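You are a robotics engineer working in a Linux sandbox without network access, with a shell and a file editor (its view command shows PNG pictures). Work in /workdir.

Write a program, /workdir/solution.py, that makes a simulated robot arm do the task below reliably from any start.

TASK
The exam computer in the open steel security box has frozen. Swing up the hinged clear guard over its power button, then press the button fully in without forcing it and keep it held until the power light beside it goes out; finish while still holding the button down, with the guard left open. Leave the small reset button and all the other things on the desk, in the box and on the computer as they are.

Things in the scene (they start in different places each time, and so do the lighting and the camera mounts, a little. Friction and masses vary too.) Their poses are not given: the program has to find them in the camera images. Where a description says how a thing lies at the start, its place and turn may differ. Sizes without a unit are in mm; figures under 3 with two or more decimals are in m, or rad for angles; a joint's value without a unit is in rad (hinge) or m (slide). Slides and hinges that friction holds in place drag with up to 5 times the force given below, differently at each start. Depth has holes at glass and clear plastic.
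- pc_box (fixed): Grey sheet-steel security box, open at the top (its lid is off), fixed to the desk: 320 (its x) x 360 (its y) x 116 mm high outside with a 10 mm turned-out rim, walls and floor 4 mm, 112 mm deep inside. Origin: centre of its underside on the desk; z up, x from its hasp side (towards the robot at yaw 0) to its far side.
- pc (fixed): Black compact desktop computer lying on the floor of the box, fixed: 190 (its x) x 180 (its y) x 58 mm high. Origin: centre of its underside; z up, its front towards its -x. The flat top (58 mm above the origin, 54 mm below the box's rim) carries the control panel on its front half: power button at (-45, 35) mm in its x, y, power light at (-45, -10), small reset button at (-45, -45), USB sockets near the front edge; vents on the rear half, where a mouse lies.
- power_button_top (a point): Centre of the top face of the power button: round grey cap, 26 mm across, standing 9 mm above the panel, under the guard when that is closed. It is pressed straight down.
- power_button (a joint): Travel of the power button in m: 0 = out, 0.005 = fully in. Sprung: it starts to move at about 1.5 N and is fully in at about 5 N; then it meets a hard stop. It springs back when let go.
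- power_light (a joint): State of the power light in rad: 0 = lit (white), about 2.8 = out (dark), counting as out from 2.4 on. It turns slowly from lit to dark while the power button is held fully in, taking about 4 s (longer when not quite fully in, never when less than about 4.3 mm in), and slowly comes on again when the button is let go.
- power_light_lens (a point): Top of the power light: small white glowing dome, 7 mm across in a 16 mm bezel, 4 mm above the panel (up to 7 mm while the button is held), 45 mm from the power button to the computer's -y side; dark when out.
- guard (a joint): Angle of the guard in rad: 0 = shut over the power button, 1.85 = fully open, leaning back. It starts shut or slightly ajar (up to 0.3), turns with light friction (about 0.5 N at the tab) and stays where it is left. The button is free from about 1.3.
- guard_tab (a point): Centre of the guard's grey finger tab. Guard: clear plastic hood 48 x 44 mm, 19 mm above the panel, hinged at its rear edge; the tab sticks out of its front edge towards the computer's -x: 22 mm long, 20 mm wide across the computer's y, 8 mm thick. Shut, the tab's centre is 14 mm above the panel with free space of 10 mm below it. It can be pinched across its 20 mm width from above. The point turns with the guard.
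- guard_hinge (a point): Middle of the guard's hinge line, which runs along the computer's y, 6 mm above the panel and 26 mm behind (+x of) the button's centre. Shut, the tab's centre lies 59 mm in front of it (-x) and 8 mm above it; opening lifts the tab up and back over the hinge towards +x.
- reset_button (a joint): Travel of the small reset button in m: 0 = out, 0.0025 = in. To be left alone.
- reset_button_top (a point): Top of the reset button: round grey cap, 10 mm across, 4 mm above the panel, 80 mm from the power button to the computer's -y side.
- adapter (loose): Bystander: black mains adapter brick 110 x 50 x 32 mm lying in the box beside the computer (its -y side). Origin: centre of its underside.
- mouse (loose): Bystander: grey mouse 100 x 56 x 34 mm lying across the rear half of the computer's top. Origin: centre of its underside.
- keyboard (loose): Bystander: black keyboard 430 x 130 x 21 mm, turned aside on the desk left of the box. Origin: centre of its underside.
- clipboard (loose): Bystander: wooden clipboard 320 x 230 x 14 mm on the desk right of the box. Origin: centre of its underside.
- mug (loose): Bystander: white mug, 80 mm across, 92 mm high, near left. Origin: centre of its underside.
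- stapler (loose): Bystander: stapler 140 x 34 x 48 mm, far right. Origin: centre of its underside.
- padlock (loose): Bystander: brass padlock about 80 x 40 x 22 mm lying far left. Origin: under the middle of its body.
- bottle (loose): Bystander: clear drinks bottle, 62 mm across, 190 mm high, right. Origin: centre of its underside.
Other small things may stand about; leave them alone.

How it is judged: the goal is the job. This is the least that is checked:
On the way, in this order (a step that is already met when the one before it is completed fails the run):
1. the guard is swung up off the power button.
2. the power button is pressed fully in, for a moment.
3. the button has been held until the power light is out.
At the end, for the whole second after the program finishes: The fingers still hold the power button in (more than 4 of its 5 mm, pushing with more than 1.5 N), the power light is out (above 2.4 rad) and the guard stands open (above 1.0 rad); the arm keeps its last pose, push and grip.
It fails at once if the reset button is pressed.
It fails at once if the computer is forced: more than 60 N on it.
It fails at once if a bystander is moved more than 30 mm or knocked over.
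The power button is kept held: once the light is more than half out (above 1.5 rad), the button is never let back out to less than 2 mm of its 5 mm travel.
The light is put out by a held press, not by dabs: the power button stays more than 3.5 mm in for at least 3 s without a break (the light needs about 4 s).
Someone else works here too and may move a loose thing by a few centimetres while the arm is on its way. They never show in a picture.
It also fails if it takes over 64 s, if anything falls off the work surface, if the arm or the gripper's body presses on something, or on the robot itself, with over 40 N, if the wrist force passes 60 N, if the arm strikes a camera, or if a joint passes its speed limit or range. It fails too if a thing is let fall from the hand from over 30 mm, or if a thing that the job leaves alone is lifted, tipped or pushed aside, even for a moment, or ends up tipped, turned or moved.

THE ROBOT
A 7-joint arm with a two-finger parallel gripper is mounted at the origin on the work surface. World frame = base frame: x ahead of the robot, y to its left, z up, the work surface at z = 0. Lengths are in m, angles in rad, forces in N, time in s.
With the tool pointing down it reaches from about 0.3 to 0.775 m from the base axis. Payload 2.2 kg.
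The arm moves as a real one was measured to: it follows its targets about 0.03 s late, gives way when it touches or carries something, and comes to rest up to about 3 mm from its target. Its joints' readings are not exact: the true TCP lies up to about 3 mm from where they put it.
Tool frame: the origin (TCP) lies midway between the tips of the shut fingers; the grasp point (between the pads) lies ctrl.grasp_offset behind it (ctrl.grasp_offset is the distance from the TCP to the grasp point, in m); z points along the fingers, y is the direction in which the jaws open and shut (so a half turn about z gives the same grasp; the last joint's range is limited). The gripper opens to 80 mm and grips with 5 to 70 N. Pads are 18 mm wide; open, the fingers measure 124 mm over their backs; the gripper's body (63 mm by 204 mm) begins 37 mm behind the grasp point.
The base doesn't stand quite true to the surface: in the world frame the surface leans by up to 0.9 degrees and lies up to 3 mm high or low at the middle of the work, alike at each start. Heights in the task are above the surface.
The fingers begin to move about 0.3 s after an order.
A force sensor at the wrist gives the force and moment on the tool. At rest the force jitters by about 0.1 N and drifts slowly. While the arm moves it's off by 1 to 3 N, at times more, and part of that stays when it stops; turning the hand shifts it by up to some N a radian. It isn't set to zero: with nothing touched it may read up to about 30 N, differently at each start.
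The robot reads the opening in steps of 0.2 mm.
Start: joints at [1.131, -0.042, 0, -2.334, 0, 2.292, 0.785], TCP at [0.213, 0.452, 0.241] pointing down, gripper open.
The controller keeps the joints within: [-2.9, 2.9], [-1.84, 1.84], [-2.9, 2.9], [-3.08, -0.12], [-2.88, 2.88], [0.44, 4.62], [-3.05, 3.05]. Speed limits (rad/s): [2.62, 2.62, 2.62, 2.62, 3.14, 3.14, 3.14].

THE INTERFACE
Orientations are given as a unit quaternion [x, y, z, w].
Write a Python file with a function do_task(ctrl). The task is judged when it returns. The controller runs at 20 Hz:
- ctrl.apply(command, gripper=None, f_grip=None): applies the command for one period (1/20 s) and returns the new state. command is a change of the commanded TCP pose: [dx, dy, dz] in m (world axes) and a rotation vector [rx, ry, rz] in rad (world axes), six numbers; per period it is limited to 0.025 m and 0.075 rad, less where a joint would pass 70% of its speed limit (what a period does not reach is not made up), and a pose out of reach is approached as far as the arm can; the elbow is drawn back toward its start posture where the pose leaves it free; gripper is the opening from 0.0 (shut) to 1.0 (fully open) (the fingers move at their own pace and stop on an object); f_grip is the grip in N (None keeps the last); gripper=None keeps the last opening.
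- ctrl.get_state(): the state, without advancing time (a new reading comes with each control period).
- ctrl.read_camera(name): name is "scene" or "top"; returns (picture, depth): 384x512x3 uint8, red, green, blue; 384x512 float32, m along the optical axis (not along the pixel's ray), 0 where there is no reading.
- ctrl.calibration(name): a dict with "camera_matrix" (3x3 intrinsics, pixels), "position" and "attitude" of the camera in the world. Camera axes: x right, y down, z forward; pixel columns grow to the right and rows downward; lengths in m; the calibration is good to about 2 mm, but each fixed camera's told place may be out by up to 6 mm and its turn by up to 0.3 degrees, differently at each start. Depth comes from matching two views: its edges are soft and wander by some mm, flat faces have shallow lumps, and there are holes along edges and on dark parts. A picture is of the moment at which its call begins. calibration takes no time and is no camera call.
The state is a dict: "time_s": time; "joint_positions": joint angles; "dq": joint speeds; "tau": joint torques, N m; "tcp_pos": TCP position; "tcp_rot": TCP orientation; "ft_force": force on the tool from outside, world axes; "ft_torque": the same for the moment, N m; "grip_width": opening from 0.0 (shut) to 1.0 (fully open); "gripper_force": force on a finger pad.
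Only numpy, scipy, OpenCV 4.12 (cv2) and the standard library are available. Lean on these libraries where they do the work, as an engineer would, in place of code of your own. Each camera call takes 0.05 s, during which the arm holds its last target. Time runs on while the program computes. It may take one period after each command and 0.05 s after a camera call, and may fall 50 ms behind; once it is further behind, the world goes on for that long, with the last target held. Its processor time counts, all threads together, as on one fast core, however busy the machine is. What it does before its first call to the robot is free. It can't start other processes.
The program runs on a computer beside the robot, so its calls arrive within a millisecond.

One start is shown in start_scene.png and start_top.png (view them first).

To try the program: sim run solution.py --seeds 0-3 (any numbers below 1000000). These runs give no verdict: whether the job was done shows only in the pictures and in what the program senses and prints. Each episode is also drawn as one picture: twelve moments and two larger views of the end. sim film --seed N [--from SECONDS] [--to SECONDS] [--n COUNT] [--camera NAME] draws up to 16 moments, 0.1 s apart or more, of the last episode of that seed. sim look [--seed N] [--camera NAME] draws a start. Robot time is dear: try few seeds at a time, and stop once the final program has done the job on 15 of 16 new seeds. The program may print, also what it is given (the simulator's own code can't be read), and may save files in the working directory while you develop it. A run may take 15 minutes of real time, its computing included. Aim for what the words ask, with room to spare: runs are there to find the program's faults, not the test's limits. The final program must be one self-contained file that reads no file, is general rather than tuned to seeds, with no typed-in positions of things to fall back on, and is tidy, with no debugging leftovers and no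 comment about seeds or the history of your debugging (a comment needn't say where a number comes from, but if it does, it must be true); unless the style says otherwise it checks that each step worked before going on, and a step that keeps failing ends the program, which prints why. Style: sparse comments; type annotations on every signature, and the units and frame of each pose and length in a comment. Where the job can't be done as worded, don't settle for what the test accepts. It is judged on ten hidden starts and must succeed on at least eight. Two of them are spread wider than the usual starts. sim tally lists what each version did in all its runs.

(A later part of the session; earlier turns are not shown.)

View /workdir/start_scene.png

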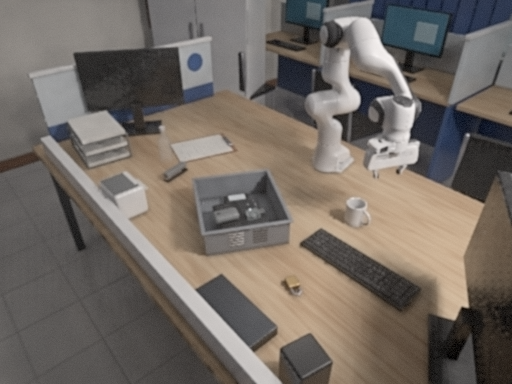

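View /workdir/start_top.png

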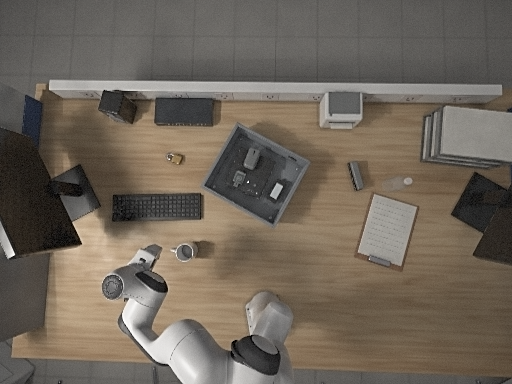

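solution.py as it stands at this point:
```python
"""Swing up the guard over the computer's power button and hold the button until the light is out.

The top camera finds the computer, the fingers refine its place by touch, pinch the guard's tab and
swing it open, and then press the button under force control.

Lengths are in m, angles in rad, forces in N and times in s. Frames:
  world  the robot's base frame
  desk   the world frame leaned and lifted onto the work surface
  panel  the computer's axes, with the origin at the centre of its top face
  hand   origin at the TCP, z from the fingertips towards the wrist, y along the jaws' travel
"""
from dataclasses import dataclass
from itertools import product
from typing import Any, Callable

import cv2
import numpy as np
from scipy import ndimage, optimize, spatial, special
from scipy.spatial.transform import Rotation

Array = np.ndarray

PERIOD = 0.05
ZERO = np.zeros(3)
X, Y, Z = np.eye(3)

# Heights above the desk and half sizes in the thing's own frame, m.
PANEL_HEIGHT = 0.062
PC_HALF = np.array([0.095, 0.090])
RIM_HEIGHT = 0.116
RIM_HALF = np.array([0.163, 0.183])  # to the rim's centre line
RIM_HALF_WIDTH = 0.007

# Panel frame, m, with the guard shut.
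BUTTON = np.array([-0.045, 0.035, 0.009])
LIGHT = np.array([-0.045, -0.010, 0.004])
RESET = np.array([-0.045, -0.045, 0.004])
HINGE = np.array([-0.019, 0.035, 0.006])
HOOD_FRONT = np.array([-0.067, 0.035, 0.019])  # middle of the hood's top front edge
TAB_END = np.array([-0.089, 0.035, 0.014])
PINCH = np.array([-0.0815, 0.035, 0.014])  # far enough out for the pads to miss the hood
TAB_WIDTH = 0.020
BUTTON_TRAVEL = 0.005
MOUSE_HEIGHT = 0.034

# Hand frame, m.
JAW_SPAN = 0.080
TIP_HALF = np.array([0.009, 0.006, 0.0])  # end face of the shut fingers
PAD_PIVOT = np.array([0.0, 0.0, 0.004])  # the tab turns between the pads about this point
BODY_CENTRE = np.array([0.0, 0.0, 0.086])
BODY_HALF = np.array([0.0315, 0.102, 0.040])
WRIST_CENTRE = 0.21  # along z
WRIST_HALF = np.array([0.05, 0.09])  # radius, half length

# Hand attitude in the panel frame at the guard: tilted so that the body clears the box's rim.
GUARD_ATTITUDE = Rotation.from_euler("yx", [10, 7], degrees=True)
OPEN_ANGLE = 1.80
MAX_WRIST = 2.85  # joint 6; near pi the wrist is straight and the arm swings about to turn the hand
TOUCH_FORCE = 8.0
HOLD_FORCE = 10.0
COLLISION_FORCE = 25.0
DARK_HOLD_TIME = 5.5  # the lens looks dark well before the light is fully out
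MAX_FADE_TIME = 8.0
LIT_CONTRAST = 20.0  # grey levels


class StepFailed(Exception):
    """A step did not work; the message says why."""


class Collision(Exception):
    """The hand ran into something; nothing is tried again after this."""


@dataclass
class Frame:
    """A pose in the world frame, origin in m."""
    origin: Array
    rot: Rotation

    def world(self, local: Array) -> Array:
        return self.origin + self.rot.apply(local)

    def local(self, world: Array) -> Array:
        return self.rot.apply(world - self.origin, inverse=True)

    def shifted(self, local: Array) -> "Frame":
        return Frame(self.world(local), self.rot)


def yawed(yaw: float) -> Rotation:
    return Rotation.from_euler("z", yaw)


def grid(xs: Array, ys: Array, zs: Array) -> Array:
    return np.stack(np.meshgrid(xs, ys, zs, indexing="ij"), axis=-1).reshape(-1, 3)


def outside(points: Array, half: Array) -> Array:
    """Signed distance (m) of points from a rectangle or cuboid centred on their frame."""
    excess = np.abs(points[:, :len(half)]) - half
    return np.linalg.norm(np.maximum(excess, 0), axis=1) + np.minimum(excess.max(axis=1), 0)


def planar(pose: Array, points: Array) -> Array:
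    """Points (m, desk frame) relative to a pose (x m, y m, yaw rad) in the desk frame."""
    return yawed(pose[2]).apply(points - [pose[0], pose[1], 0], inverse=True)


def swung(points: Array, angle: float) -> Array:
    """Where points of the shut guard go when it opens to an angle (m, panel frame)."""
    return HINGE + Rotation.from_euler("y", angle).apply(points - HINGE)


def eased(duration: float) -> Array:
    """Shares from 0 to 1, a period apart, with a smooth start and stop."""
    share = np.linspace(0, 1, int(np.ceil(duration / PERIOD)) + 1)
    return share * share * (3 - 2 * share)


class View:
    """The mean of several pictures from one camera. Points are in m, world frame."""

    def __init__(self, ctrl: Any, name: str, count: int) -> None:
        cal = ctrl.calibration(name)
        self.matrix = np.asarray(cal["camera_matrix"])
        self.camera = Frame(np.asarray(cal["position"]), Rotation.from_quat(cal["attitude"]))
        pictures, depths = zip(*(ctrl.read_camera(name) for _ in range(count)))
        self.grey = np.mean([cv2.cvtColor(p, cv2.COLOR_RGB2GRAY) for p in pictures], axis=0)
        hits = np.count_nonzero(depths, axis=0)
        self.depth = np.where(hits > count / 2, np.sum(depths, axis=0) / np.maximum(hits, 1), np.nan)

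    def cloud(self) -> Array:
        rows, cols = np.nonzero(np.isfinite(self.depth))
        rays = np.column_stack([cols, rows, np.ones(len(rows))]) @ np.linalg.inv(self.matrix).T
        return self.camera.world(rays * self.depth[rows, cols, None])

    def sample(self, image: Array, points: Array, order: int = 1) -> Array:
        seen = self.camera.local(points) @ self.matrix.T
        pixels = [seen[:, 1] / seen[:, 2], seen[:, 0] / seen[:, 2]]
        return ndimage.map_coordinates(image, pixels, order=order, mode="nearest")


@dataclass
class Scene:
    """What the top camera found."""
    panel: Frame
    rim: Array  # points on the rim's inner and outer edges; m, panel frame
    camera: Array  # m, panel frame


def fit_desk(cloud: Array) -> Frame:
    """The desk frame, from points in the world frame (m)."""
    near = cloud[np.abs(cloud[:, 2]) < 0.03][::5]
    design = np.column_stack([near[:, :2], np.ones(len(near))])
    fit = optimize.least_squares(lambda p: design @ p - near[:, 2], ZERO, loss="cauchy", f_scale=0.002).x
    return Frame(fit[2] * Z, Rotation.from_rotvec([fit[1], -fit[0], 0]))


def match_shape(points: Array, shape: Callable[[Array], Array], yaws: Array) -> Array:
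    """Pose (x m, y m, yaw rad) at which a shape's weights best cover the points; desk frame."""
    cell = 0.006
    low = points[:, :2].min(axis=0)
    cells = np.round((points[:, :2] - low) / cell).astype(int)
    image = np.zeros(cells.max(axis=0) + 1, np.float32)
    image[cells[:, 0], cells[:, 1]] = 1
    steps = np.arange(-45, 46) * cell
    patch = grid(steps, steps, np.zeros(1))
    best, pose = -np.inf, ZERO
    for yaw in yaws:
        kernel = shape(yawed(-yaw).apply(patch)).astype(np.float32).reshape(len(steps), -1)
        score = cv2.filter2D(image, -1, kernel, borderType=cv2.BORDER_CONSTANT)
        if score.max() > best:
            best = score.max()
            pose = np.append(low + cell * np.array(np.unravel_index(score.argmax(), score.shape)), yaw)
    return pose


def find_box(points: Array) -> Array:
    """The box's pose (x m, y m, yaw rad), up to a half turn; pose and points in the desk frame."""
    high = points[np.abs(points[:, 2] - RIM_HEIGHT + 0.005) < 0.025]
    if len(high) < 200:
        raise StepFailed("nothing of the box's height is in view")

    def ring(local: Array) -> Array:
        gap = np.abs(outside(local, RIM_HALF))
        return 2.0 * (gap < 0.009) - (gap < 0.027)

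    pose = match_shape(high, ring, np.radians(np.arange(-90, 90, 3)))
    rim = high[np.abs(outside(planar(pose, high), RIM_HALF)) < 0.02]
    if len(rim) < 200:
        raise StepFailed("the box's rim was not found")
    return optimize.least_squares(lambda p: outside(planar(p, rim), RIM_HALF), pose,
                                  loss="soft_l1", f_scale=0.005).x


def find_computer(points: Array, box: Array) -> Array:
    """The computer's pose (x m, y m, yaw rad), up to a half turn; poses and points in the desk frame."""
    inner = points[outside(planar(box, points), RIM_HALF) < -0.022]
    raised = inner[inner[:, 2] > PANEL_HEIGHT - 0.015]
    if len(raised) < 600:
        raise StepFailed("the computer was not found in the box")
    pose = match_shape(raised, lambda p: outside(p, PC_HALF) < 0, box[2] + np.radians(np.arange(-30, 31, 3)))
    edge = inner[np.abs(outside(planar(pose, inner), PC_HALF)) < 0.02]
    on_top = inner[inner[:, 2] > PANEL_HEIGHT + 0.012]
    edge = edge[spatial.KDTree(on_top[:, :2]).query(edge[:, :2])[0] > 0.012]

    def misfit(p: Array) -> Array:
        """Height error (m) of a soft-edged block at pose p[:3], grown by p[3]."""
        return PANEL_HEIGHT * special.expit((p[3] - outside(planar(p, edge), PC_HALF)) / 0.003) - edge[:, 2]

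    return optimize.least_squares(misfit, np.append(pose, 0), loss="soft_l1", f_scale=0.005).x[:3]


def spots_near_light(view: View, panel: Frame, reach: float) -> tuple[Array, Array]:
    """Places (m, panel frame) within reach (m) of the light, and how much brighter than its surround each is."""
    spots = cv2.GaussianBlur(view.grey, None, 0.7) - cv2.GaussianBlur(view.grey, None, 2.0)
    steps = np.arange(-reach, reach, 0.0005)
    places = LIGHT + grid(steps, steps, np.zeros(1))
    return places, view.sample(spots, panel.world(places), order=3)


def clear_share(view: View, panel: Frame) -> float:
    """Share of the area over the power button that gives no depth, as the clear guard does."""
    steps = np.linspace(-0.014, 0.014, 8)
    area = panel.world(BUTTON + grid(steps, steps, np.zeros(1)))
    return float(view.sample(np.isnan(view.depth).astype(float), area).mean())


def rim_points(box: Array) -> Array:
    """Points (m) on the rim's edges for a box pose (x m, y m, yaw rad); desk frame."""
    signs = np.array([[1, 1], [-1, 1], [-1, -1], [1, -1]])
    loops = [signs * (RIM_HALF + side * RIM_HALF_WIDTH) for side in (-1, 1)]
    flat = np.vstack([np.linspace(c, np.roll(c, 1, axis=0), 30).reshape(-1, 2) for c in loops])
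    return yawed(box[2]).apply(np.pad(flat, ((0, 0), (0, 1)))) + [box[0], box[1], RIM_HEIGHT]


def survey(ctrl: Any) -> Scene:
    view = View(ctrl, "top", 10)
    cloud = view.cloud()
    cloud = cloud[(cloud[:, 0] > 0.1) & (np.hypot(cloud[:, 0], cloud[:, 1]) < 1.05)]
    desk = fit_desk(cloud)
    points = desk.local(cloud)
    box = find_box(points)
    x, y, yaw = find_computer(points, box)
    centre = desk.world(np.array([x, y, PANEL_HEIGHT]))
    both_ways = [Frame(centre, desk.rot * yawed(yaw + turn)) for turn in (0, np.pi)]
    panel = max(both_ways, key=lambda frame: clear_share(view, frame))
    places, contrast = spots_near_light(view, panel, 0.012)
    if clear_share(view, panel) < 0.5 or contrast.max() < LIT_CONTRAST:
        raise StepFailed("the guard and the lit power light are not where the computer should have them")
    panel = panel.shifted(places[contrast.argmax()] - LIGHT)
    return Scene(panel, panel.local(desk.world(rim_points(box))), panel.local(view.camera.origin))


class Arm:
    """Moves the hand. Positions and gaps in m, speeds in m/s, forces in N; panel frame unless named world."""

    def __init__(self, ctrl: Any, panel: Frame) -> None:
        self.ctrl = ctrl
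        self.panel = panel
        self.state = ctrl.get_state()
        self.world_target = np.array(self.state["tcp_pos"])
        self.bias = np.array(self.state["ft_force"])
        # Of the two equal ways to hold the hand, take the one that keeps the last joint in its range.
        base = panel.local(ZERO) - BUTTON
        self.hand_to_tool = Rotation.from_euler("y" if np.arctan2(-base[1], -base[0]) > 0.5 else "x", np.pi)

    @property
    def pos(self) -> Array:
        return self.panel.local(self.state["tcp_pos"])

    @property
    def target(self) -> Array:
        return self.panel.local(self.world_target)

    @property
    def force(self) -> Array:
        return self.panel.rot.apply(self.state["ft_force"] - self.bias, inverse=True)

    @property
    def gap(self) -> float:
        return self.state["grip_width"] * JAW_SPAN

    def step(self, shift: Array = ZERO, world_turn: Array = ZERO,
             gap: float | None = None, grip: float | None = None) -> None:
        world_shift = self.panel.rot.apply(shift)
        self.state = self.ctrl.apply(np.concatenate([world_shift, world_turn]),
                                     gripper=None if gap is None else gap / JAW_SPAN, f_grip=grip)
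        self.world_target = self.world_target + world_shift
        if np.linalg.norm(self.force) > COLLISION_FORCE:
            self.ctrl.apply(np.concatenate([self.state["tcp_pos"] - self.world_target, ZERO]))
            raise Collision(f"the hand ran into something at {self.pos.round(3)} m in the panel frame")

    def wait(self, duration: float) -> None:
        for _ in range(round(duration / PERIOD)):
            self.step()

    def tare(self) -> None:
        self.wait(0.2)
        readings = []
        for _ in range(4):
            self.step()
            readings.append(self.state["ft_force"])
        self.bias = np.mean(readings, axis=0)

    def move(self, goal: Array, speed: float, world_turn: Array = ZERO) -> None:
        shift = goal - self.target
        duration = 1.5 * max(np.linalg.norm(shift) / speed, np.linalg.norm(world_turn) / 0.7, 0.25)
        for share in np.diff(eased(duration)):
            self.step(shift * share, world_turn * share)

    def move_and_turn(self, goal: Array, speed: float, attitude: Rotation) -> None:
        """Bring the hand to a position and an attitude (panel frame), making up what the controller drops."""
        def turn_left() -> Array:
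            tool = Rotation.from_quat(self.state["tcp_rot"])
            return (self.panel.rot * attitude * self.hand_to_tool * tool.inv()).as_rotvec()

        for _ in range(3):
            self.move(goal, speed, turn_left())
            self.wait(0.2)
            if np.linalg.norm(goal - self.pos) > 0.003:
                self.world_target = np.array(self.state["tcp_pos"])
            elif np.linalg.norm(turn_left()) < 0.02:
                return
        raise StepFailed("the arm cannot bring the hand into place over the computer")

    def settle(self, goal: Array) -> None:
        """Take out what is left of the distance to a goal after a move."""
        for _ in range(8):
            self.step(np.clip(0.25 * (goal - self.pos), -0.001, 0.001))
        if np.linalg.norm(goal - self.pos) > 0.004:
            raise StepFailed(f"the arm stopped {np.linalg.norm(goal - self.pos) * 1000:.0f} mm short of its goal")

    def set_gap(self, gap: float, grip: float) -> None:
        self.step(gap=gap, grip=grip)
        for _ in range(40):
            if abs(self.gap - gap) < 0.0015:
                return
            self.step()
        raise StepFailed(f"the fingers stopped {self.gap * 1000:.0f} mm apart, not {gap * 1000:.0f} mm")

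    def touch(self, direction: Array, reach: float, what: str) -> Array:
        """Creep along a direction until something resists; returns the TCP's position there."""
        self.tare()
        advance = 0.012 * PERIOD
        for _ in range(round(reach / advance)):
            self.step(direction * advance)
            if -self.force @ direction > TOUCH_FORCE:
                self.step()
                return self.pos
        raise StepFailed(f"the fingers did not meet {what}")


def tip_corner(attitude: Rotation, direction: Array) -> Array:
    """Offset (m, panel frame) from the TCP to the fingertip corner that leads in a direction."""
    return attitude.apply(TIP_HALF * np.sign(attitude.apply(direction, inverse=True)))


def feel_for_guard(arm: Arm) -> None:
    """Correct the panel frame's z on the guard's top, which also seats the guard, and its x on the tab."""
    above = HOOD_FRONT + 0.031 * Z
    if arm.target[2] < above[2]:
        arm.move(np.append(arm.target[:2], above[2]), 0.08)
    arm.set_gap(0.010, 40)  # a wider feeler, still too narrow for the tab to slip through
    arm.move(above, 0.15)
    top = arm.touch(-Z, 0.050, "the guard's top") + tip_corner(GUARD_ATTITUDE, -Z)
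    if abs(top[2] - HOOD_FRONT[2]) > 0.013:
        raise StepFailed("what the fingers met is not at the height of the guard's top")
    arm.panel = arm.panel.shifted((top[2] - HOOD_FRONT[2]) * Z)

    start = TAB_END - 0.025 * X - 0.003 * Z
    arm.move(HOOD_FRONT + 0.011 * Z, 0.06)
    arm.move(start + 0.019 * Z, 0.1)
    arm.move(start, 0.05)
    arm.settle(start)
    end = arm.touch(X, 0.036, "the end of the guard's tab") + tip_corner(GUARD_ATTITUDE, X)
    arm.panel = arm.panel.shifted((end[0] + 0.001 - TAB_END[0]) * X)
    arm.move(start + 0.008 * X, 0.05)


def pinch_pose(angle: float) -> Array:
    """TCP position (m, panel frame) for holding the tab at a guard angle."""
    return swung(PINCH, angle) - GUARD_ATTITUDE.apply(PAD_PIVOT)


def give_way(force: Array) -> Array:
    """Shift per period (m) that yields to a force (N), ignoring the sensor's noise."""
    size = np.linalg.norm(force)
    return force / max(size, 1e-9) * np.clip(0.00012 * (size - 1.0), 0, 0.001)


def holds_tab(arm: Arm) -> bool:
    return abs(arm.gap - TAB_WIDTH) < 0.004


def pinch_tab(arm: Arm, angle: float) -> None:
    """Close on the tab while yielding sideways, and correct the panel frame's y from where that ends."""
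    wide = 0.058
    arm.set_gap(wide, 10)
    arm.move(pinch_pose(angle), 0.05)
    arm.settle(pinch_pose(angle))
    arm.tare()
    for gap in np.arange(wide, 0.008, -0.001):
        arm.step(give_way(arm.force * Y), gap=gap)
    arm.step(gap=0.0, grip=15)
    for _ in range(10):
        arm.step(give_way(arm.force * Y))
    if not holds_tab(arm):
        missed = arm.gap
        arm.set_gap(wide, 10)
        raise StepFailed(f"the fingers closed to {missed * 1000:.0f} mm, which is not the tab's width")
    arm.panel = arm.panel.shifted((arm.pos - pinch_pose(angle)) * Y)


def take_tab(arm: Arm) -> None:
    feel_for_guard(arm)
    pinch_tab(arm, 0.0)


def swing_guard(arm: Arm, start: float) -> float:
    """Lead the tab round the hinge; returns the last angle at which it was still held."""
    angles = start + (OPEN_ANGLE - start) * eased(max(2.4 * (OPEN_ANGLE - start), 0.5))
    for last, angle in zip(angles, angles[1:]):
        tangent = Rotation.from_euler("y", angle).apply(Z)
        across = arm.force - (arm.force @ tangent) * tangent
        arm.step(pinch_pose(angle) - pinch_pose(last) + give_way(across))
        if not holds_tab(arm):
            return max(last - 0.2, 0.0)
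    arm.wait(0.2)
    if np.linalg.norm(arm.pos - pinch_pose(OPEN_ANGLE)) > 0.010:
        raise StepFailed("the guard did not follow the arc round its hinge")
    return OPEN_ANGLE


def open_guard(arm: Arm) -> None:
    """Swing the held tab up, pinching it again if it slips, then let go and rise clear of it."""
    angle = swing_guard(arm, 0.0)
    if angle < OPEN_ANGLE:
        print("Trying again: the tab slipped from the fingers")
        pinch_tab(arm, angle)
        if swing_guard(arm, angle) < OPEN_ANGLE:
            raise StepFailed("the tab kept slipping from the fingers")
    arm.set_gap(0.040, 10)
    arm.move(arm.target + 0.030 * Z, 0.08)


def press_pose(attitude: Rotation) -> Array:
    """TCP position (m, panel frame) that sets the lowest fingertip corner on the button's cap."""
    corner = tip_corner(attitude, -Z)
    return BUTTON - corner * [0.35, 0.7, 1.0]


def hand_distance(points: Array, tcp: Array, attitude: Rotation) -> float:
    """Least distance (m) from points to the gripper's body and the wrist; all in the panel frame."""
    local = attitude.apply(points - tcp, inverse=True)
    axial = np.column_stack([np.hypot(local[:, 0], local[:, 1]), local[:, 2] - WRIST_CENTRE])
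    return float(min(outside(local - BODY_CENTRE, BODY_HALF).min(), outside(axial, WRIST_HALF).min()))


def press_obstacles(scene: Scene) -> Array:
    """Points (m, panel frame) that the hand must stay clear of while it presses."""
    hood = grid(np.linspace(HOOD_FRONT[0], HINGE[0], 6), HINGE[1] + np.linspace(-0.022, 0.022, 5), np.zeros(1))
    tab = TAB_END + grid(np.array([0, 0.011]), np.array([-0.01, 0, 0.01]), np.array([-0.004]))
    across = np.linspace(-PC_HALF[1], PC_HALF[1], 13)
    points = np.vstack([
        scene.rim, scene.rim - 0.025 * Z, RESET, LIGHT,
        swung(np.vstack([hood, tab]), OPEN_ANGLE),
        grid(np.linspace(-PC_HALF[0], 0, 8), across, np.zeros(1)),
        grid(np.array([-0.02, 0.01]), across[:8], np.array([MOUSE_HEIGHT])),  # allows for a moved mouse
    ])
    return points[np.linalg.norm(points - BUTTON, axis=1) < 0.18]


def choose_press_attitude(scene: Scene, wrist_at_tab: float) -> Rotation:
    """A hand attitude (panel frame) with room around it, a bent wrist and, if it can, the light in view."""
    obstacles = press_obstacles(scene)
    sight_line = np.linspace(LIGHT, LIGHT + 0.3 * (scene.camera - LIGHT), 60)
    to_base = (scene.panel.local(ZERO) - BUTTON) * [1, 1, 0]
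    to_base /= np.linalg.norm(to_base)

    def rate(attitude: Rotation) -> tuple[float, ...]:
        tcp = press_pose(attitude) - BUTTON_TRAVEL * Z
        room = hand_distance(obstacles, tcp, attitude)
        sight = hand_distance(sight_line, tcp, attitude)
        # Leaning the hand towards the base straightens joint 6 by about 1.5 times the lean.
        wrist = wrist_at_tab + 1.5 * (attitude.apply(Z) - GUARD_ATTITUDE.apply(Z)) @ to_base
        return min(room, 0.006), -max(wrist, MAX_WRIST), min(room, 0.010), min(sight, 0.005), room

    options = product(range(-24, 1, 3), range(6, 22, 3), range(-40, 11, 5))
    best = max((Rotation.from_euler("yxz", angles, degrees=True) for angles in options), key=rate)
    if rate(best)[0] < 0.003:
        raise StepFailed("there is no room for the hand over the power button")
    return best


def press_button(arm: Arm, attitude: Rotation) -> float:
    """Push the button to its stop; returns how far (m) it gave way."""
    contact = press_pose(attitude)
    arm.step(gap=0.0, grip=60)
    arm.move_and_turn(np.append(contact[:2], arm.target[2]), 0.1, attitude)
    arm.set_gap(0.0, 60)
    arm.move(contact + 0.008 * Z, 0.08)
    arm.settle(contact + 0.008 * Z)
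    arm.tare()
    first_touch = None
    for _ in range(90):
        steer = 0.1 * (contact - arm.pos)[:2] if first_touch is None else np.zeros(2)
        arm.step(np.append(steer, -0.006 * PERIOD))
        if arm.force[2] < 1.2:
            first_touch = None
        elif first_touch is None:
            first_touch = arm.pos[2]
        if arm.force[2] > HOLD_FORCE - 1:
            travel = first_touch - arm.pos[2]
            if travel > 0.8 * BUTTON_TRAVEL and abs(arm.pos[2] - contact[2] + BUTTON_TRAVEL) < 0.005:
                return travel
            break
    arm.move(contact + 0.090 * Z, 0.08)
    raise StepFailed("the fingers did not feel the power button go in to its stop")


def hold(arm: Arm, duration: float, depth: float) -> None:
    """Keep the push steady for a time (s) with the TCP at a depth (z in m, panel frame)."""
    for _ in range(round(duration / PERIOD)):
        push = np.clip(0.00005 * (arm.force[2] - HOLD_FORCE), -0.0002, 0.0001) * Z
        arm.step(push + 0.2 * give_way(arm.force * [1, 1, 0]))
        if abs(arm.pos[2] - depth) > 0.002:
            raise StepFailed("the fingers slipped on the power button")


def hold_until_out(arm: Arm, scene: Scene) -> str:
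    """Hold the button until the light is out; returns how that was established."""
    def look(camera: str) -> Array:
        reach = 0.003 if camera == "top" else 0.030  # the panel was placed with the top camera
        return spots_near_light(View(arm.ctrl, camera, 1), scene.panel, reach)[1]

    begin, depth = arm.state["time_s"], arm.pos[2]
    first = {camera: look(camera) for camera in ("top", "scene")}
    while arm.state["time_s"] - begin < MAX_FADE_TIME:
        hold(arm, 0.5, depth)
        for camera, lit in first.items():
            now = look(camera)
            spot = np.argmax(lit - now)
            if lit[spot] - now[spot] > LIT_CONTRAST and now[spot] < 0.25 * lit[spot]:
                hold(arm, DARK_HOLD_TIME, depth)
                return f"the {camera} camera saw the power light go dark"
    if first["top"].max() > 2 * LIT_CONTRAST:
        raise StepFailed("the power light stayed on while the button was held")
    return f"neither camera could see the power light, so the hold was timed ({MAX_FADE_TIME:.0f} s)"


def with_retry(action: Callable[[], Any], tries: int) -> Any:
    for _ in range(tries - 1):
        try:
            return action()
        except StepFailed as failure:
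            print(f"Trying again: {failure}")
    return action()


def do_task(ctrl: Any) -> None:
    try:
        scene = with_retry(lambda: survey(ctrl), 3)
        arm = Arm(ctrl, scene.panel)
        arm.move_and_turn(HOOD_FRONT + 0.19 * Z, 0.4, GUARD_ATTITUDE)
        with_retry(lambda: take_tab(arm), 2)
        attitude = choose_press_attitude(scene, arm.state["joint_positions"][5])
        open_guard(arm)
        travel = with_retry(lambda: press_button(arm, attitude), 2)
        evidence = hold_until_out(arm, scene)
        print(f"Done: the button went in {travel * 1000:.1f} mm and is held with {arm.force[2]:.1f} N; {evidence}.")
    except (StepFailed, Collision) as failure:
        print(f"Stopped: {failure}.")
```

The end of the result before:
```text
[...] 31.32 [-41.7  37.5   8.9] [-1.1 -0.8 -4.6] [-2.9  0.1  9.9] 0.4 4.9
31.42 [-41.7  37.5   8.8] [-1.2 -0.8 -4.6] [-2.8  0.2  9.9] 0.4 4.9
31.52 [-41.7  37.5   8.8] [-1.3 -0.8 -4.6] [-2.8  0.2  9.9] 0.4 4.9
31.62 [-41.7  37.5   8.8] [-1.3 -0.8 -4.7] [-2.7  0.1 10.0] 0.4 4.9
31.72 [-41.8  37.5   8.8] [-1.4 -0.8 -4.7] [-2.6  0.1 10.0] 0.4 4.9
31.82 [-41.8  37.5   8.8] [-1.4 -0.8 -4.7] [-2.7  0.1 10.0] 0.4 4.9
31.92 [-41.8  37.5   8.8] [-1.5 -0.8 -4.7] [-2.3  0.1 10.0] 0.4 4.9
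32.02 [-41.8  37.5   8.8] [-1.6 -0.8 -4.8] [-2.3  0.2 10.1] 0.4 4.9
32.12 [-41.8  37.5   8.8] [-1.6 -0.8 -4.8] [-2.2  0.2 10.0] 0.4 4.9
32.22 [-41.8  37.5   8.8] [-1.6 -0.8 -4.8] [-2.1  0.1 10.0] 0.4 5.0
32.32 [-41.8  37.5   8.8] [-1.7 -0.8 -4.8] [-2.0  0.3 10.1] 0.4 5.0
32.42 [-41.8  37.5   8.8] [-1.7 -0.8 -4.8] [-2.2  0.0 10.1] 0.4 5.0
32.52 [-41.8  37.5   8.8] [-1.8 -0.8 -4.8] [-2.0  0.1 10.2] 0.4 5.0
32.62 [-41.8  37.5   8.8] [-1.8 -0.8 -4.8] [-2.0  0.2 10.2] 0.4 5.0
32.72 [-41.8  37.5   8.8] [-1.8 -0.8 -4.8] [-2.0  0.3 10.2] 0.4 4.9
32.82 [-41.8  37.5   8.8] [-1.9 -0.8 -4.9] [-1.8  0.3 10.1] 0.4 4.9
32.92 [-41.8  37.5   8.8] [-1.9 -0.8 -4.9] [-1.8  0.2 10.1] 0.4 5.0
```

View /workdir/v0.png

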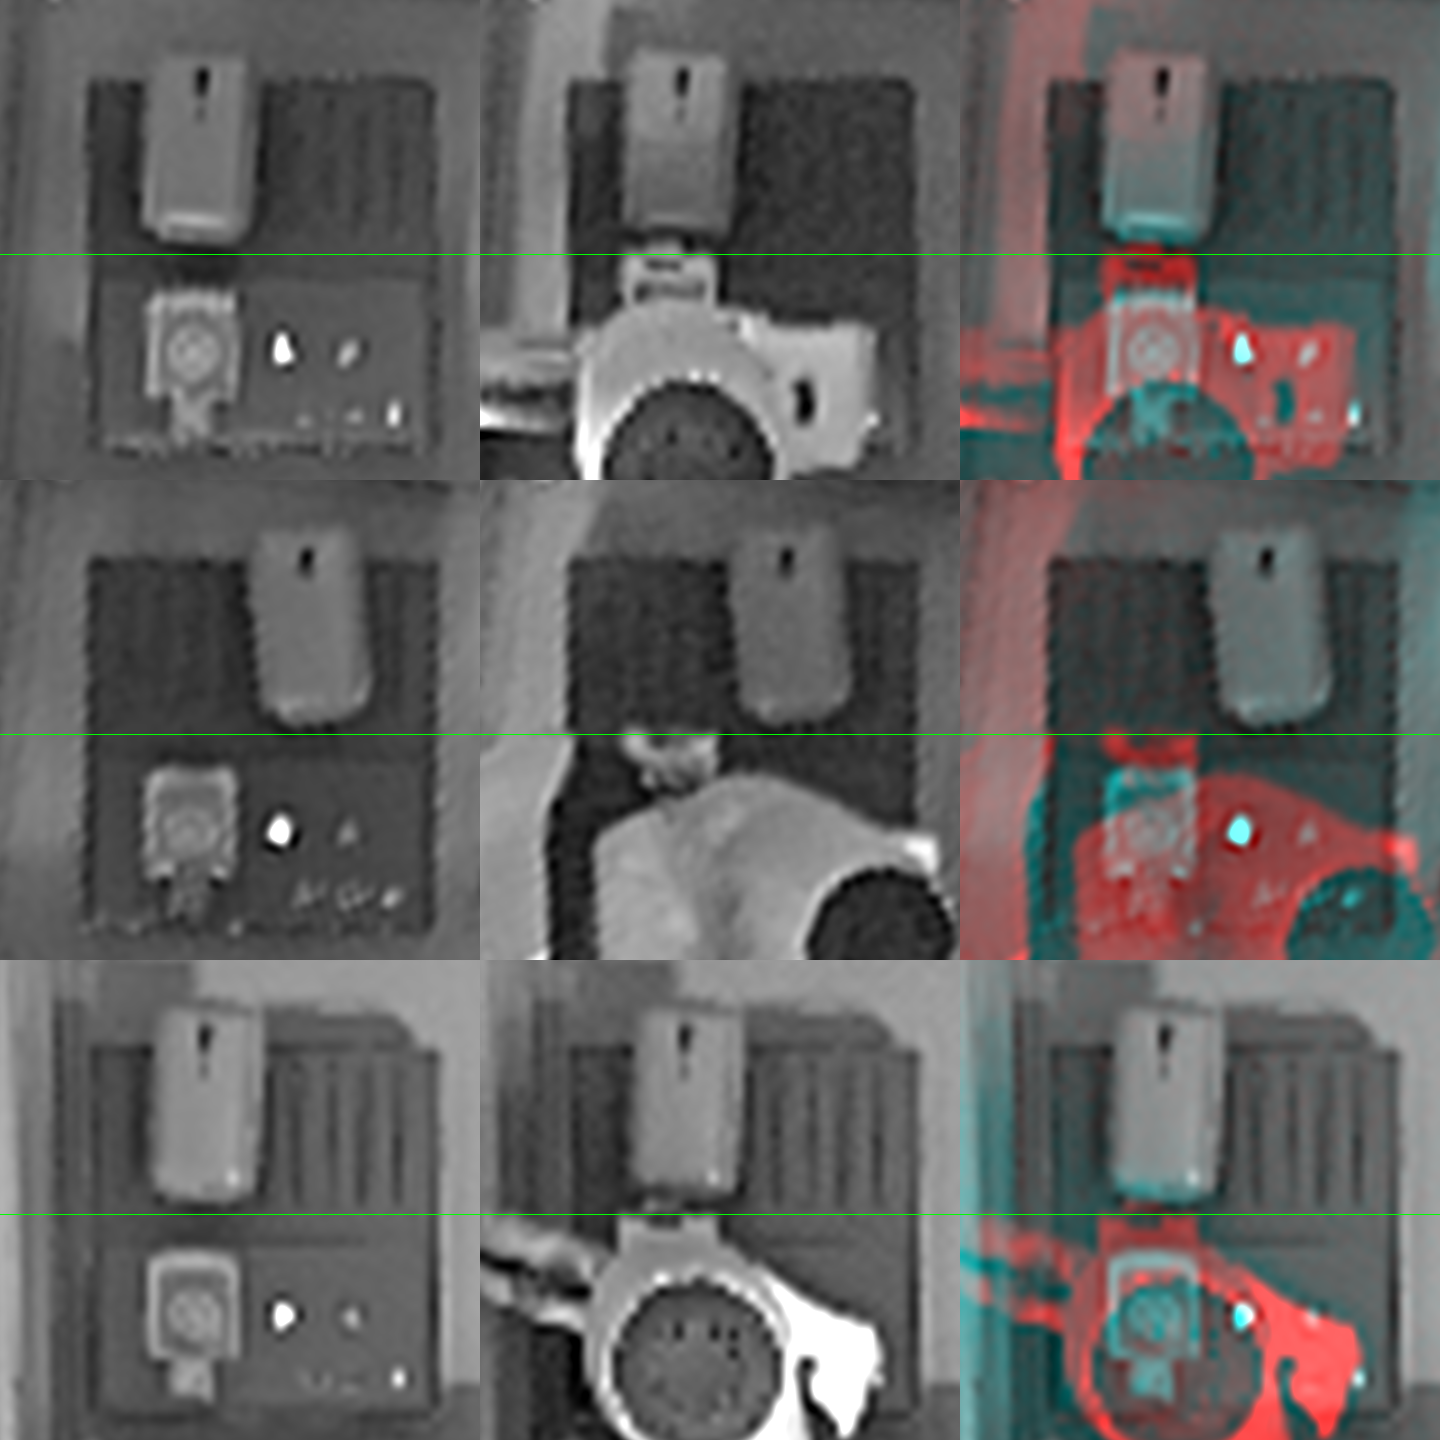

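```bash
cd /workdir; python3 - <<'E'
s=open('solution.py').read()
def rep(a,b):
    global s
    assert s.count(a)==1,a
    s=s.replace(a,b)
rep('HOOD_FRONT + 0.031 * Z','HOOD_FRONT + 0.038 * Z')
rep('arm.touch(-Z, 0.050,','arm.touch(-Z, 0.058,')
rep('HOOD_FRONT[2]) > 0.013','HOOD_FRONT[2]) > 0.015')
rep('TAB_END - 0.025 * X','TAB_END - 0.028 * X')
rep('arm.touch(X, 0.036,','arm.touch(X, 0.042,')
rep('start + 0.008 * X','start + 0.011 * X')
rep('wide = 0.058','wide = 0.064')
rep('travel > 0.8 *','travel > 0.65 *')
rep('''    arm.panel = arm.panel.shifted((end[0] + 0.001 - TAB_END[0]) * X)''','''    overhang = 0.001  # the leaning fingers meet the tab a little above their tips
    arm.panel = arm.panel.shifted((end[0] + overhang - TAB_END[0]) * X)''')
rep('''        base = panel.local(ZERO) - BUTTON
        self.hand_to_tool = Rotation.from_euler("y" if np.arctan2(-base[1], -base[0]) > 0.5 else "x", np.pi)''','''        outward = BUTTON - panel.local(ZERO)
        self.hand_to_tool = Rotation.from_euler("y" if np.arctan2(outward[1], outward[0]) > 0.5 else "x", np.pi)''')
rep('''def find_box(''','''def find_box(''')
rep('''def pinch_tab(arm: Arm, angle: float) -> None:''','''def pinch_tab(arm: Arm, angle: float) -> None:''')
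rep('''def survey(ctrl: Any) -> Scene:
''','''def survey(ctrl: Any) -> Scene:
    """Find box and computer by depth, tell front from back by the guard, and centre on the lit light."""
''')
open('solution.py','w').write(s)
E
python3 -m pyflakes solution.py 2>/dev/null; awk 'length>120' solution.py; sed -n '1,75p;225,600p' solution.py
```

```text
"""Swing up the guard over the computer's power button and hold the button until the light is out.

The top camera finds the computer, the fingers refine its place by touch, pinch the guard's tab and
swing it open, and then press the button under force control.

Lengths are in m, angles in rad, forces in N and times in s. Frames:
  world  the robot's base frame
  desk   the world frame leaned and lifted onto the work surface
  panel  the computer's axes, with the origin at the centre of its top face
  hand   origin at the TCP, z from the fingertips towards the wrist, y along the jaws' travel
"""
from dataclasses import dataclass
from itertools import product
from typing import Any, Callable

import cv2
import numpy as np
from scipy import ndimage, optimize, spatial, special
from scipy.spatial.transform import Rotation

Array = np.ndarray

PERIOD = 0.05
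ZERO = np.zeros(3)
X, Y, Z = np.eye(3)

# Heights above the desk and half sizes in the thing's own frame, m.
PANEL_HEIGHT = 0.062
PC_HALF = np.array([0.095, 0.090])
RIM_HEIGHT = 0.116
RIM_HALF = np.array([0.163, 0.183])  # to the rim's centre line
RIM_HALF_WIDTH = 0.007

# Panel frame, m, with the guard shut.
BUTTON = np.array([-0.045, 0.035, 0.009])
LIGHT = np.array([-0.045, -0.010, 0.004])
RESET = np.array([-0.045, -0.045, 0.004])
HINGE = np.array([-0.019, 0.035, 0.006])
HOOD_FRONT = np.array([-0.067, 0.035, 0.019])  # middle of the hood's top front edge
TAB_END = np.array([-0.089, 0.035, 0.014])
PINCH = np.array([-0.0815, 0.035, 0.014])  # far enough out for the pads to miss the hood
TAB_WIDTH = 0.020
BUTTON_TRAVEL = 0.005
MOUSE_HEIGHT = 0.034

# Hand frame, m.
JAW_SPAN = 0.080
TIP_HALF = np.array([0.009, 0.006, 0.0])  # end face of the shut fingers
PAD_PIVOT = np.array([0.0, 0.0, 0.004])  # the tab turns between the pads about this point
BODY_CENTRE = np.array([0.0, 0.0, 0.086])
BODY_HALF = np.array([0.0315, 0.102, 0.040])
WRIST_CENTRE = 0.21  # along z
WRIST_HALF = np.array([0.05, 0.09])  # radius, half length

# Hand attitude in the panel frame at the guard: tilted so that the body clears the box's rim.
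GUARD_ATTITUDE = Rotation.from_euler("yx", [10, 7], degrees=True)
OPEN_ANGLE = 1.80
MAX_WRIST = 2.85  # joint 6; near pi the wrist is straight and the arm swings about to turn the hand
TOUCH_FORCE = 8.0
HOLD_FORCE = 10.0
COLLISION_FORCE = 25.0
DARK_HOLD_TIME = 5.5  # the lens looks dark well before the light is fully out
MAX_FADE_TIME = 8.0
LIT_CONTRAST = 20.0  # grey levels


class StepFailed(Exception):
    """A step did not work; the message says why."""


class Collision(Exception):
    """The hand ran into something; nothing is tried again after this."""


@dataclass
    steps = np.linspace(-0.014, 0.014, 8)
    area = panel.world(BUTTON + grid(steps, steps, np.zeros(1)))
    return float(view.sample(np.isnan(view.depth).astype(float), area).mean())


def rim_points(box: Array) -> Array:
    """Points (m) on the rim's edges for a box pose (x m, y m, yaw rad); desk frame."""
    signs = np.array([[1, 1], [-1, 1], [-1, -1], [1, -1]])
    loops = [signs * (RIM_HALF + side * RIM_HALF_WIDTH) for side in (-1, 1)]
    flat = np.vstack([np.linspace(c, np.roll(c, 1, axis=0), 30).reshape(-1, 2) for c in loops])
    return yawed(box[2]).apply(np.pad(flat, ((0, 0), (0, 1)))) + [box[0], box[1], RIM_HEIGHT]


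def survey(ctrl: Any) -> Scene:
    """Find box and computer by depth, tell front from back by the guard, and centre on the lit light."""
    view = View(ctrl, "top", 10)
    cloud = view.cloud()
    cloud = cloud[(cloud[:, 0] > 0.1) & (np.hypot(cloud[:, 0], cloud[:, 1]) < 1.05)]
    desk = fit_desk(cloud)
    points = desk.local(cloud)
    box = find_box(points)
    x, y, yaw = find_computer(points, box)
    centre = desk.world(np.array([x, y, PANEL_HEIGHT]))
    both_ways = [Frame(centre, desk.rot * yawed(yaw + turn)) for turn in (0, np.pi)]
    panel = max(both_ways, key=lambda frame: clear_share(view, frame))
    places, contrast = spots_near_light(view, panel, 0.012)
    if clear_share(view, panel) < 0.5 or contrast.max() < LIT_CONTRAST:
        raise StepFailed("the guard and the lit power light are not where the computer should have them")
    panel = panel.shifted(places[contrast.argmax()] - LIGHT)
    return Scene(panel, panel.local(desk.world(rim_points(box))), panel.local(view.camera.origin))


class Arm:
    """Moves the hand. Positions and gaps in m, speeds in m/s, forces in N; panel frame unless named world."""

    def __init__(self, ctrl: Any, panel: Frame) -> None:
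        self.ctrl = ctrl
        self.panel = panel
        self.state = ctrl.get_state()
        self.world_target = np.array(self.state["tcp_pos"])
        self.bias = np.array(self.state["ft_force"])
        # Of the two equal ways to hold the hand, take the one that keeps the last joint in its range.
        outward = BUTTON - panel.local(ZERO)
        self.hand_to_tool = Rotation.from_euler("y" if np.arctan2(outward[1], outward[0]) > 0.5 else "x", np.pi)

    @property
    def pos(self) -> Array:
        return self.panel.local(self.state["tcp_pos"])

    @property
    def target(self) -> Array:
        return self.panel.local(self.world_target)

    @property
    def force(self) -> Array:
        return self.panel.rot.apply(self.state["ft_force"] - self.bias, inverse=True)

    @property
    def gap(self) -> float:
        return self.state["grip_width"] * JAW_SPAN

    def step(self, shift: Array = ZERO, world_turn: Array = ZERO,
             gap: float | None = None, grip: float | None = None) -> None:
        world_shift = self.panel.rot.apply(shift)
        self.state = self.ctrl.apply(np.concatenate([world_shift, world_turn]),
                                     gripper=None if gap is None else gap / JAW_SPAN, f_grip=grip)
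        self.world_target = self.world_target + world_shift
        if np.linalg.norm(self.force) > COLLISION_FORCE:
            self.ctrl.apply(np.concatenate([self.state["tcp_pos"] - self.world_target, ZERO]))
            raise Collision(f"the hand ran into something at {self.pos.round(3)} m in the panel frame")

    def wait(self, duration: float) -> None:
        for _ in range(round(duration / PERIOD)):
            self.step()

    def tare(self) -> None:
        self.wait(0.2)
        readings = []
        for _ in range(4):
            self.step()
            readings.append(self.state["ft_force"])
        self.bias = np.mean(readings, axis=0)

    def move(self, goal: Array, speed: float, world_turn: Array = ZERO) -> None:
        shift = goal - self.target
        duration = 1.5 * max(np.linalg.norm(shift) / speed, np.linalg.norm(world_turn) / 0.7, 0.25)
        for share in np.diff(eased(duration)):
            self.step(shift * share, world_turn * share)

    def move_and_turn(self, goal: Array, speed: float, attitude: Rotation) -> None:
        """Bring the hand to a position and an attitude (panel frame), making up what the controller drops."""
        def turn_left() -> Array:
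            tool = Rotation.from_quat(self.state["tcp_rot"])
            return (self.panel.rot * attitude * self.hand_to_tool * tool.inv()).as_rotvec()

        for _ in range(3):
            self.move(goal, speed, turn_left())
            self.wait(0.2)
            if np.linalg.norm(goal - self.pos) > 0.003:
                self.world_target = np.array(self.state["tcp_pos"])
            elif np.linalg.norm(turn_left()) < 0.02:
                return
        raise StepFailed("the arm cannot bring the hand into place over the computer")

    def settle(self, goal: Array) -> None:
        """Take out what is left of the distance to a goal after a move."""
        for _ in range(8):
            self.step(np.clip(0.25 * (goal - self.pos), -0.001, 0.001))
        if np.linalg.norm(goal - self.pos) > 0.004:
            raise StepFailed(f"the arm stopped {np.linalg.norm(goal - self.pos) * 1000:.0f} mm short of its goal")

    def set_gap(self, gap: float, grip: float) -> None:
        self.step(gap=gap, grip=grip)
        for _ in range(40):
            if abs(self.gap - gap) < 0.0015:
                return
            self.step()
        raise StepFailed(f"the fingers stopped {self.gap * 1000:.0f} mm apart, not {gap * 1000:.0f} mm")

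    def touch(self, direction: Array, reach: float, what: str) -> Array:
        """Creep along a direction until something resists; returns the TCP's position there."""
        self.tare()
        advance = 0.012 * PERIOD
        for _ in range(round(reach / advance)):
            self.step(direction * advance)
            if -self.force @ direction > TOUCH_FORCE:
                self.step()
                return self.pos
        raise StepFailed(f"the fingers did not meet {what}")


def tip_corner(attitude: Rotation, direction: Array) -> Array:
    """Offset (m, panel frame) from the TCP to the fingertip corner that leads in a direction."""
    return attitude.apply(TIP_HALF * np.sign(attitude.apply(direction, inverse=True)))


def feel_for_guard(arm: Arm) -> None:
    """Correct the panel frame's z on the guard's top, which also seats the guard, and its x on the tab."""
    above = HOOD_FRONT + 0.038 * Z
    if arm.target[2] < above[2]:
        arm.move(np.append(arm.target[:2], above[2]), 0.08)
    arm.set_gap(0.010, 40)  # a wider feeler, still too narrow for the tab to slip through
    arm.move(above, 0.15)
    top = arm.touch(-Z, 0.058, "the guard's top") + tip_corner(GUARD_ATTITUDE, -Z)
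    if abs(top[2] - HOOD_FRONT[2]) > 0.015:
        raise StepFailed("what the fingers met is not at the height of the guard's top")
    arm.panel = arm.panel.shifted((top[2] - HOOD_FRONT[2]) * Z)

    start = TAB_END - 0.028 * X - 0.003 * Z
    arm.move(HOOD_FRONT + 0.011 * Z, 0.06)
    arm.move(start + 0.019 * Z, 0.1)
    arm.move(start, 0.05)
    arm.settle(start)
    end = arm.touch(X, 0.042, "the end of the guard's tab") + tip_corner(GUARD_ATTITUDE, X)
    overhang = 0.001  # the leaning fingers meet the tab a little above their tips
    arm.panel = arm.panel.shifted((end[0] + overhang - TAB_END[0]) * X)
    arm.move(start + 0.011 * X, 0.05)


def pinch_pose(angle: float) -> Array:
    """TCP position (m, panel frame) for holding the tab at a guard angle."""
    return swung(PINCH, angle) - GUARD_ATTITUDE.apply(PAD_PIVOT)


def give_way(force: Array) -> Array:
    """Shift per period (m) that yields to a force (N), ignoring the sensor's noise."""
    size = np.linalg.norm(force)
    return force / max(size, 1e-9) * np.clip(0.00012 * (size - 1.0), 0, 0.001)


def holds_tab(arm: Arm) -> bool:
    return abs(arm.gap - TAB_WIDTH) < 0.004


def pinch_tab(arm: Arm, angle: float) -> None:
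    """Close on the tab while yielding sideways, and correct the panel frame's y from where that ends."""
    wide = 0.064
    arm.set_gap(wide, 10)
    arm.move(pinch_pose(angle), 0.05)
    arm.settle(pinch_pose(angle))
    arm.tare()
    for gap in np.arange(wide, 0.008, -0.001):
        arm.step(give_way(arm.force * Y), gap=gap)
    arm.step(gap=0.0, grip=15)
    for _ in range(10):
        arm.step(give_way(arm.force * Y))
    if not holds_tab(arm):
        missed = arm.gap
        arm.set_gap(wide, 10)
        raise StepFailed(f"the fingers closed to {missed * 1000:.0f} mm, which is not the tab's width")
    arm.panel = arm.panel.shifted((arm.pos - pinch_pose(angle)) * Y)


def take_tab(arm: Arm) -> None:
    feel_for_guard(arm)
    pinch_tab(arm, 0.0)


def swing_guard(arm: Arm, start: float) -> float:
    """Lead the tab round the hinge; returns the last angle at which it was still held."""
    angles = start + (OPEN_ANGLE - start) * eased(max(2.4 * (OPEN_ANGLE - start), 0.5))
    for last, angle in zip(angles, angles[1:]):
        tangent = Rotation.from_euler("y", angle).apply(Z)
        across = arm.force - (arm.force @ tangent) * tangent
        arm.step(pinch_pose(angle) - pinch_pose(last) + give_way(across))
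        if not holds_tab(arm):
            return max(last - 0.2, 0.0)
    arm.wait(0.2)
    if np.linalg.norm(arm.pos - pinch_pose(OPEN_ANGLE)) > 0.010:
        raise StepFailed("the guard did not follow the arc round its hinge")
    return OPEN_ANGLE


def open_guard(arm: Arm) -> None:
    """Swing the held tab up, pinching it again if it slips, then let go and rise clear of it."""
    angle = swing_guard(arm, 0.0)
    if angle < OPEN_ANGLE:
        print("Trying again: the tab slipped from the fingers")
        pinch_tab(arm, angle)
        if swing_guard(arm, angle) < OPEN_ANGLE:
            raise StepFailed("the tab kept slipping from the fingers")
    arm.set_gap(0.040, 10)
    arm.move(arm.target + 0.030 * Z, 0.08)


def press_pose(attitude: Rotation) -> Array:
    """TCP position (m, panel frame) that sets the lowest fingertip corner on the button's cap."""
    corner = tip_corner(attitude, -Z)
    return BUTTON - corner * [0.35, 0.7, 1.0]


def hand_distance(points: Array, tcp: Array, attitude: Rotation) -> float:
    """Least distance (m) from points to the gripper's body and the wrist; all in the panel frame."""
    local = attitude.apply(points - tcp, inverse=True)
    axial = np.column_stack([np.hypot(local[:, 0], local[:, 1]), local[:, 2] - WRIST_CENTRE])
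    return float(min(outside(local - BODY_CENTRE, BODY_HALF).min(), outside(axial, WRIST_HALF).min()))


def press_obstacles(scene: Scene) -> Array:
    """Points (m, panel frame) that the hand must stay clear of while it presses."""
    hood = grid(np.linspace(HOOD_FRONT[0], HINGE[0], 6), HINGE[1] + np.linspace(-0.022, 0.022, 5), np.zeros(1))
    tab = TAB_END + grid(np.array([0, 0.011]), np.array([-0.01, 0, 0.01]), np.array([-0.004]))
    across = np.linspace(-PC_HALF[1], PC_HALF[1], 13)
    points = np.vstack([
        scene.rim, scene.rim - 0.025 * Z, RESET, LIGHT,
        swung(np.vstack([hood, tab]), OPEN_ANGLE),
        grid(np.linspace(-PC_HALF[0], 0, 8), across, np.zeros(1)),
        grid(np.array([-0.02, 0.01]), across[:8], np.array([MOUSE_HEIGHT])),  # allows for a moved mouse
    ])
    return points[np.linalg.norm(points - BUTTON, axis=1) < 0.18]


def choose_press_attitude(scene: Scene, wrist_at_tab: float) -> Rotation:
    """A hand attitude (panel frame) with room around it, a bent wrist and, if it can, the light in view."""
    obstacles = press_obstacles(scene)
    sight_line = np.linspace(LIGHT, LIGHT + 0.3 * (scene.camera - LIGHT), 60)
    to_base = (scene.panel.local(ZERO) - BUTTON) * [1, 1, 0]
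    to_base /= np.linalg.norm(to_base)

    def rate(attitude: Rotation) -> tuple[float, ...]:
        tcp = press_pose(attitude) - BUTTON_TRAVEL * Z
        room = hand_distance(obstacles, tcp, attitude)
        sight = hand_distance(sight_line, tcp, attitude)
        # Leaning the hand towards the base straightens joint 6 by about 1.5 times the lean.
        wrist = wrist_at_tab + 1.5 * (attitude.apply(Z) - GUARD_ATTITUDE.apply(Z)) @ to_base
        return min(room, 0.006), -max(wrist, MAX_WRIST), min(room, 0.010), min(sight, 0.005), room

    options = product(range(-24, 1, 3), range(6, 22, 3), range(-40, 11, 5))
    best = max((Rotation.from_euler("yxz", angles, degrees=True) for angles in options), key=rate)
    if rate(best)[0] < 0.003:
        raise StepFailed("there is no room for the hand over the power button")
    return best


def press_button(arm: Arm, attitude: Rotation) -> float:
    """Push the button to its stop; returns how far (m) it gave way."""
    contact = press_pose(attitude)
    arm.step(gap=0.0, grip=60)
    arm.move_and_turn(np.append(contact[:2], arm.target[2]), 0.1, attitude)
    arm.set_gap(0.0, 60)
    arm.move(contact + 0.008 * Z, 0.08)
    arm.settle(contact + 0.008 * Z)
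    arm.tare()
    first_touch = None
    for _ in range(90):
        steer = 0.1 * (contact - arm.pos)[:2] if first_touch is None else np.zeros(2)
        arm.step(np.append(steer, -0.006 * PERIOD))
        if arm.force[2] < 1.2:
            first_touch = None
        elif first_touch is None:
            first_touch = arm.pos[2]
        if arm.force[2] > HOLD_FORCE - 1:
            travel = first_touch - arm.pos[2]
            if travel > 0.65 * BUTTON_TRAVEL and abs(arm.pos[2] - contact[2] + BUTTON_TRAVEL) < 0.005:
                return travel
            break
    arm.move(contact + 0.090 * Z, 0.08)
    raise StepFailed("the fingers did not feel the power button go in to its stop")


def hold(arm: Arm, duration: float, depth: float) -> None:
    """Keep the push steady for a time (s) with the TCP at a depth (z in m, panel frame)."""
    for _ in range(round(duration / PERIOD)):
        push = np.clip(0.00005 * (arm.force[2] - HOLD_FORCE), -0.0002, 0.0001) * Z
        arm.step(push + 0.2 * give_way(arm.force * [1, 1, 0]))
        if abs(arm.pos[2] - depth) > 0.002:
            raise StepFailed("the fingers slipped on the power button")


def hold_until_out(arm: Arm, scene: Scene) -> str:
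    """Hold the button until the light is out; returns how that was established."""
    def look(camera: str) -> Array:
        reach = 0.003 if camera == "top" else 0.030  # the panel was placed with the top camera
        return spots_near_light(View(arm.ctrl, camera, 1), scene.panel, reach)[1]

    begin, depth = arm.state["time_s"], arm.pos[2]
    first = {camera: look(camera) for camera in ("top", "scene")}
    while arm.state["time_s"] - begin < MAX_FADE_TIME:
        hold(arm, 0.5, depth)
        for camera, lit in first.items():
            now = look(camera)
            spot = np.argmax(lit - now)
            if lit[spot] - now[spot] > LIT_CONTRAST and now[spot] < 0.25 * lit[spot]:
                hold(arm, DARK_HOLD_TIME, depth)
                return f"the {camera} camera saw the power light go dark"
    if first["top"].max() > 2 * LIT_CONTRAST:
        raise StepFailed("the power light stayed on while the button was held")
    return f"neither camera could see the power light, so the hold was timed ({MAX_FADE_TIME:.0f} s)"


def with_retry(action: Callable[[], Any], tries: int) -> Any:
    for _ in range(tries - 1):
        try:
            return action()
        except StepFailed as failure:
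            print(f"Trying again: {failure}")
    return action()


def do_task(ctrl: Any) -> None:
    try:
        scene = with_retry(lambda: survey(ctrl), 3)
        arm = Arm(ctrl, scene.panel)
        arm.move_and_turn(HOOD_FRONT + 0.19 * Z, 0.4, GUARD_ATTITUDE)
        with_retry(lambda: take_tab(arm), 2)
        attitude = choose_press_attitude(scene, arm.state["joint_positions"][5])
        open_guard(arm)
        travel = with_retry(lambda: press_button(arm, attitude), 2)
        evidence = hold_until_out(arm, scene)
        print(f"Done: the button went in {travel * 1000:.1f} mm and is held with {arm.force[2]:.1f} N; {evidence}.")
    except (StepFailed, Collision) as failure:
        print(f"Stopped: {failure}.")
```

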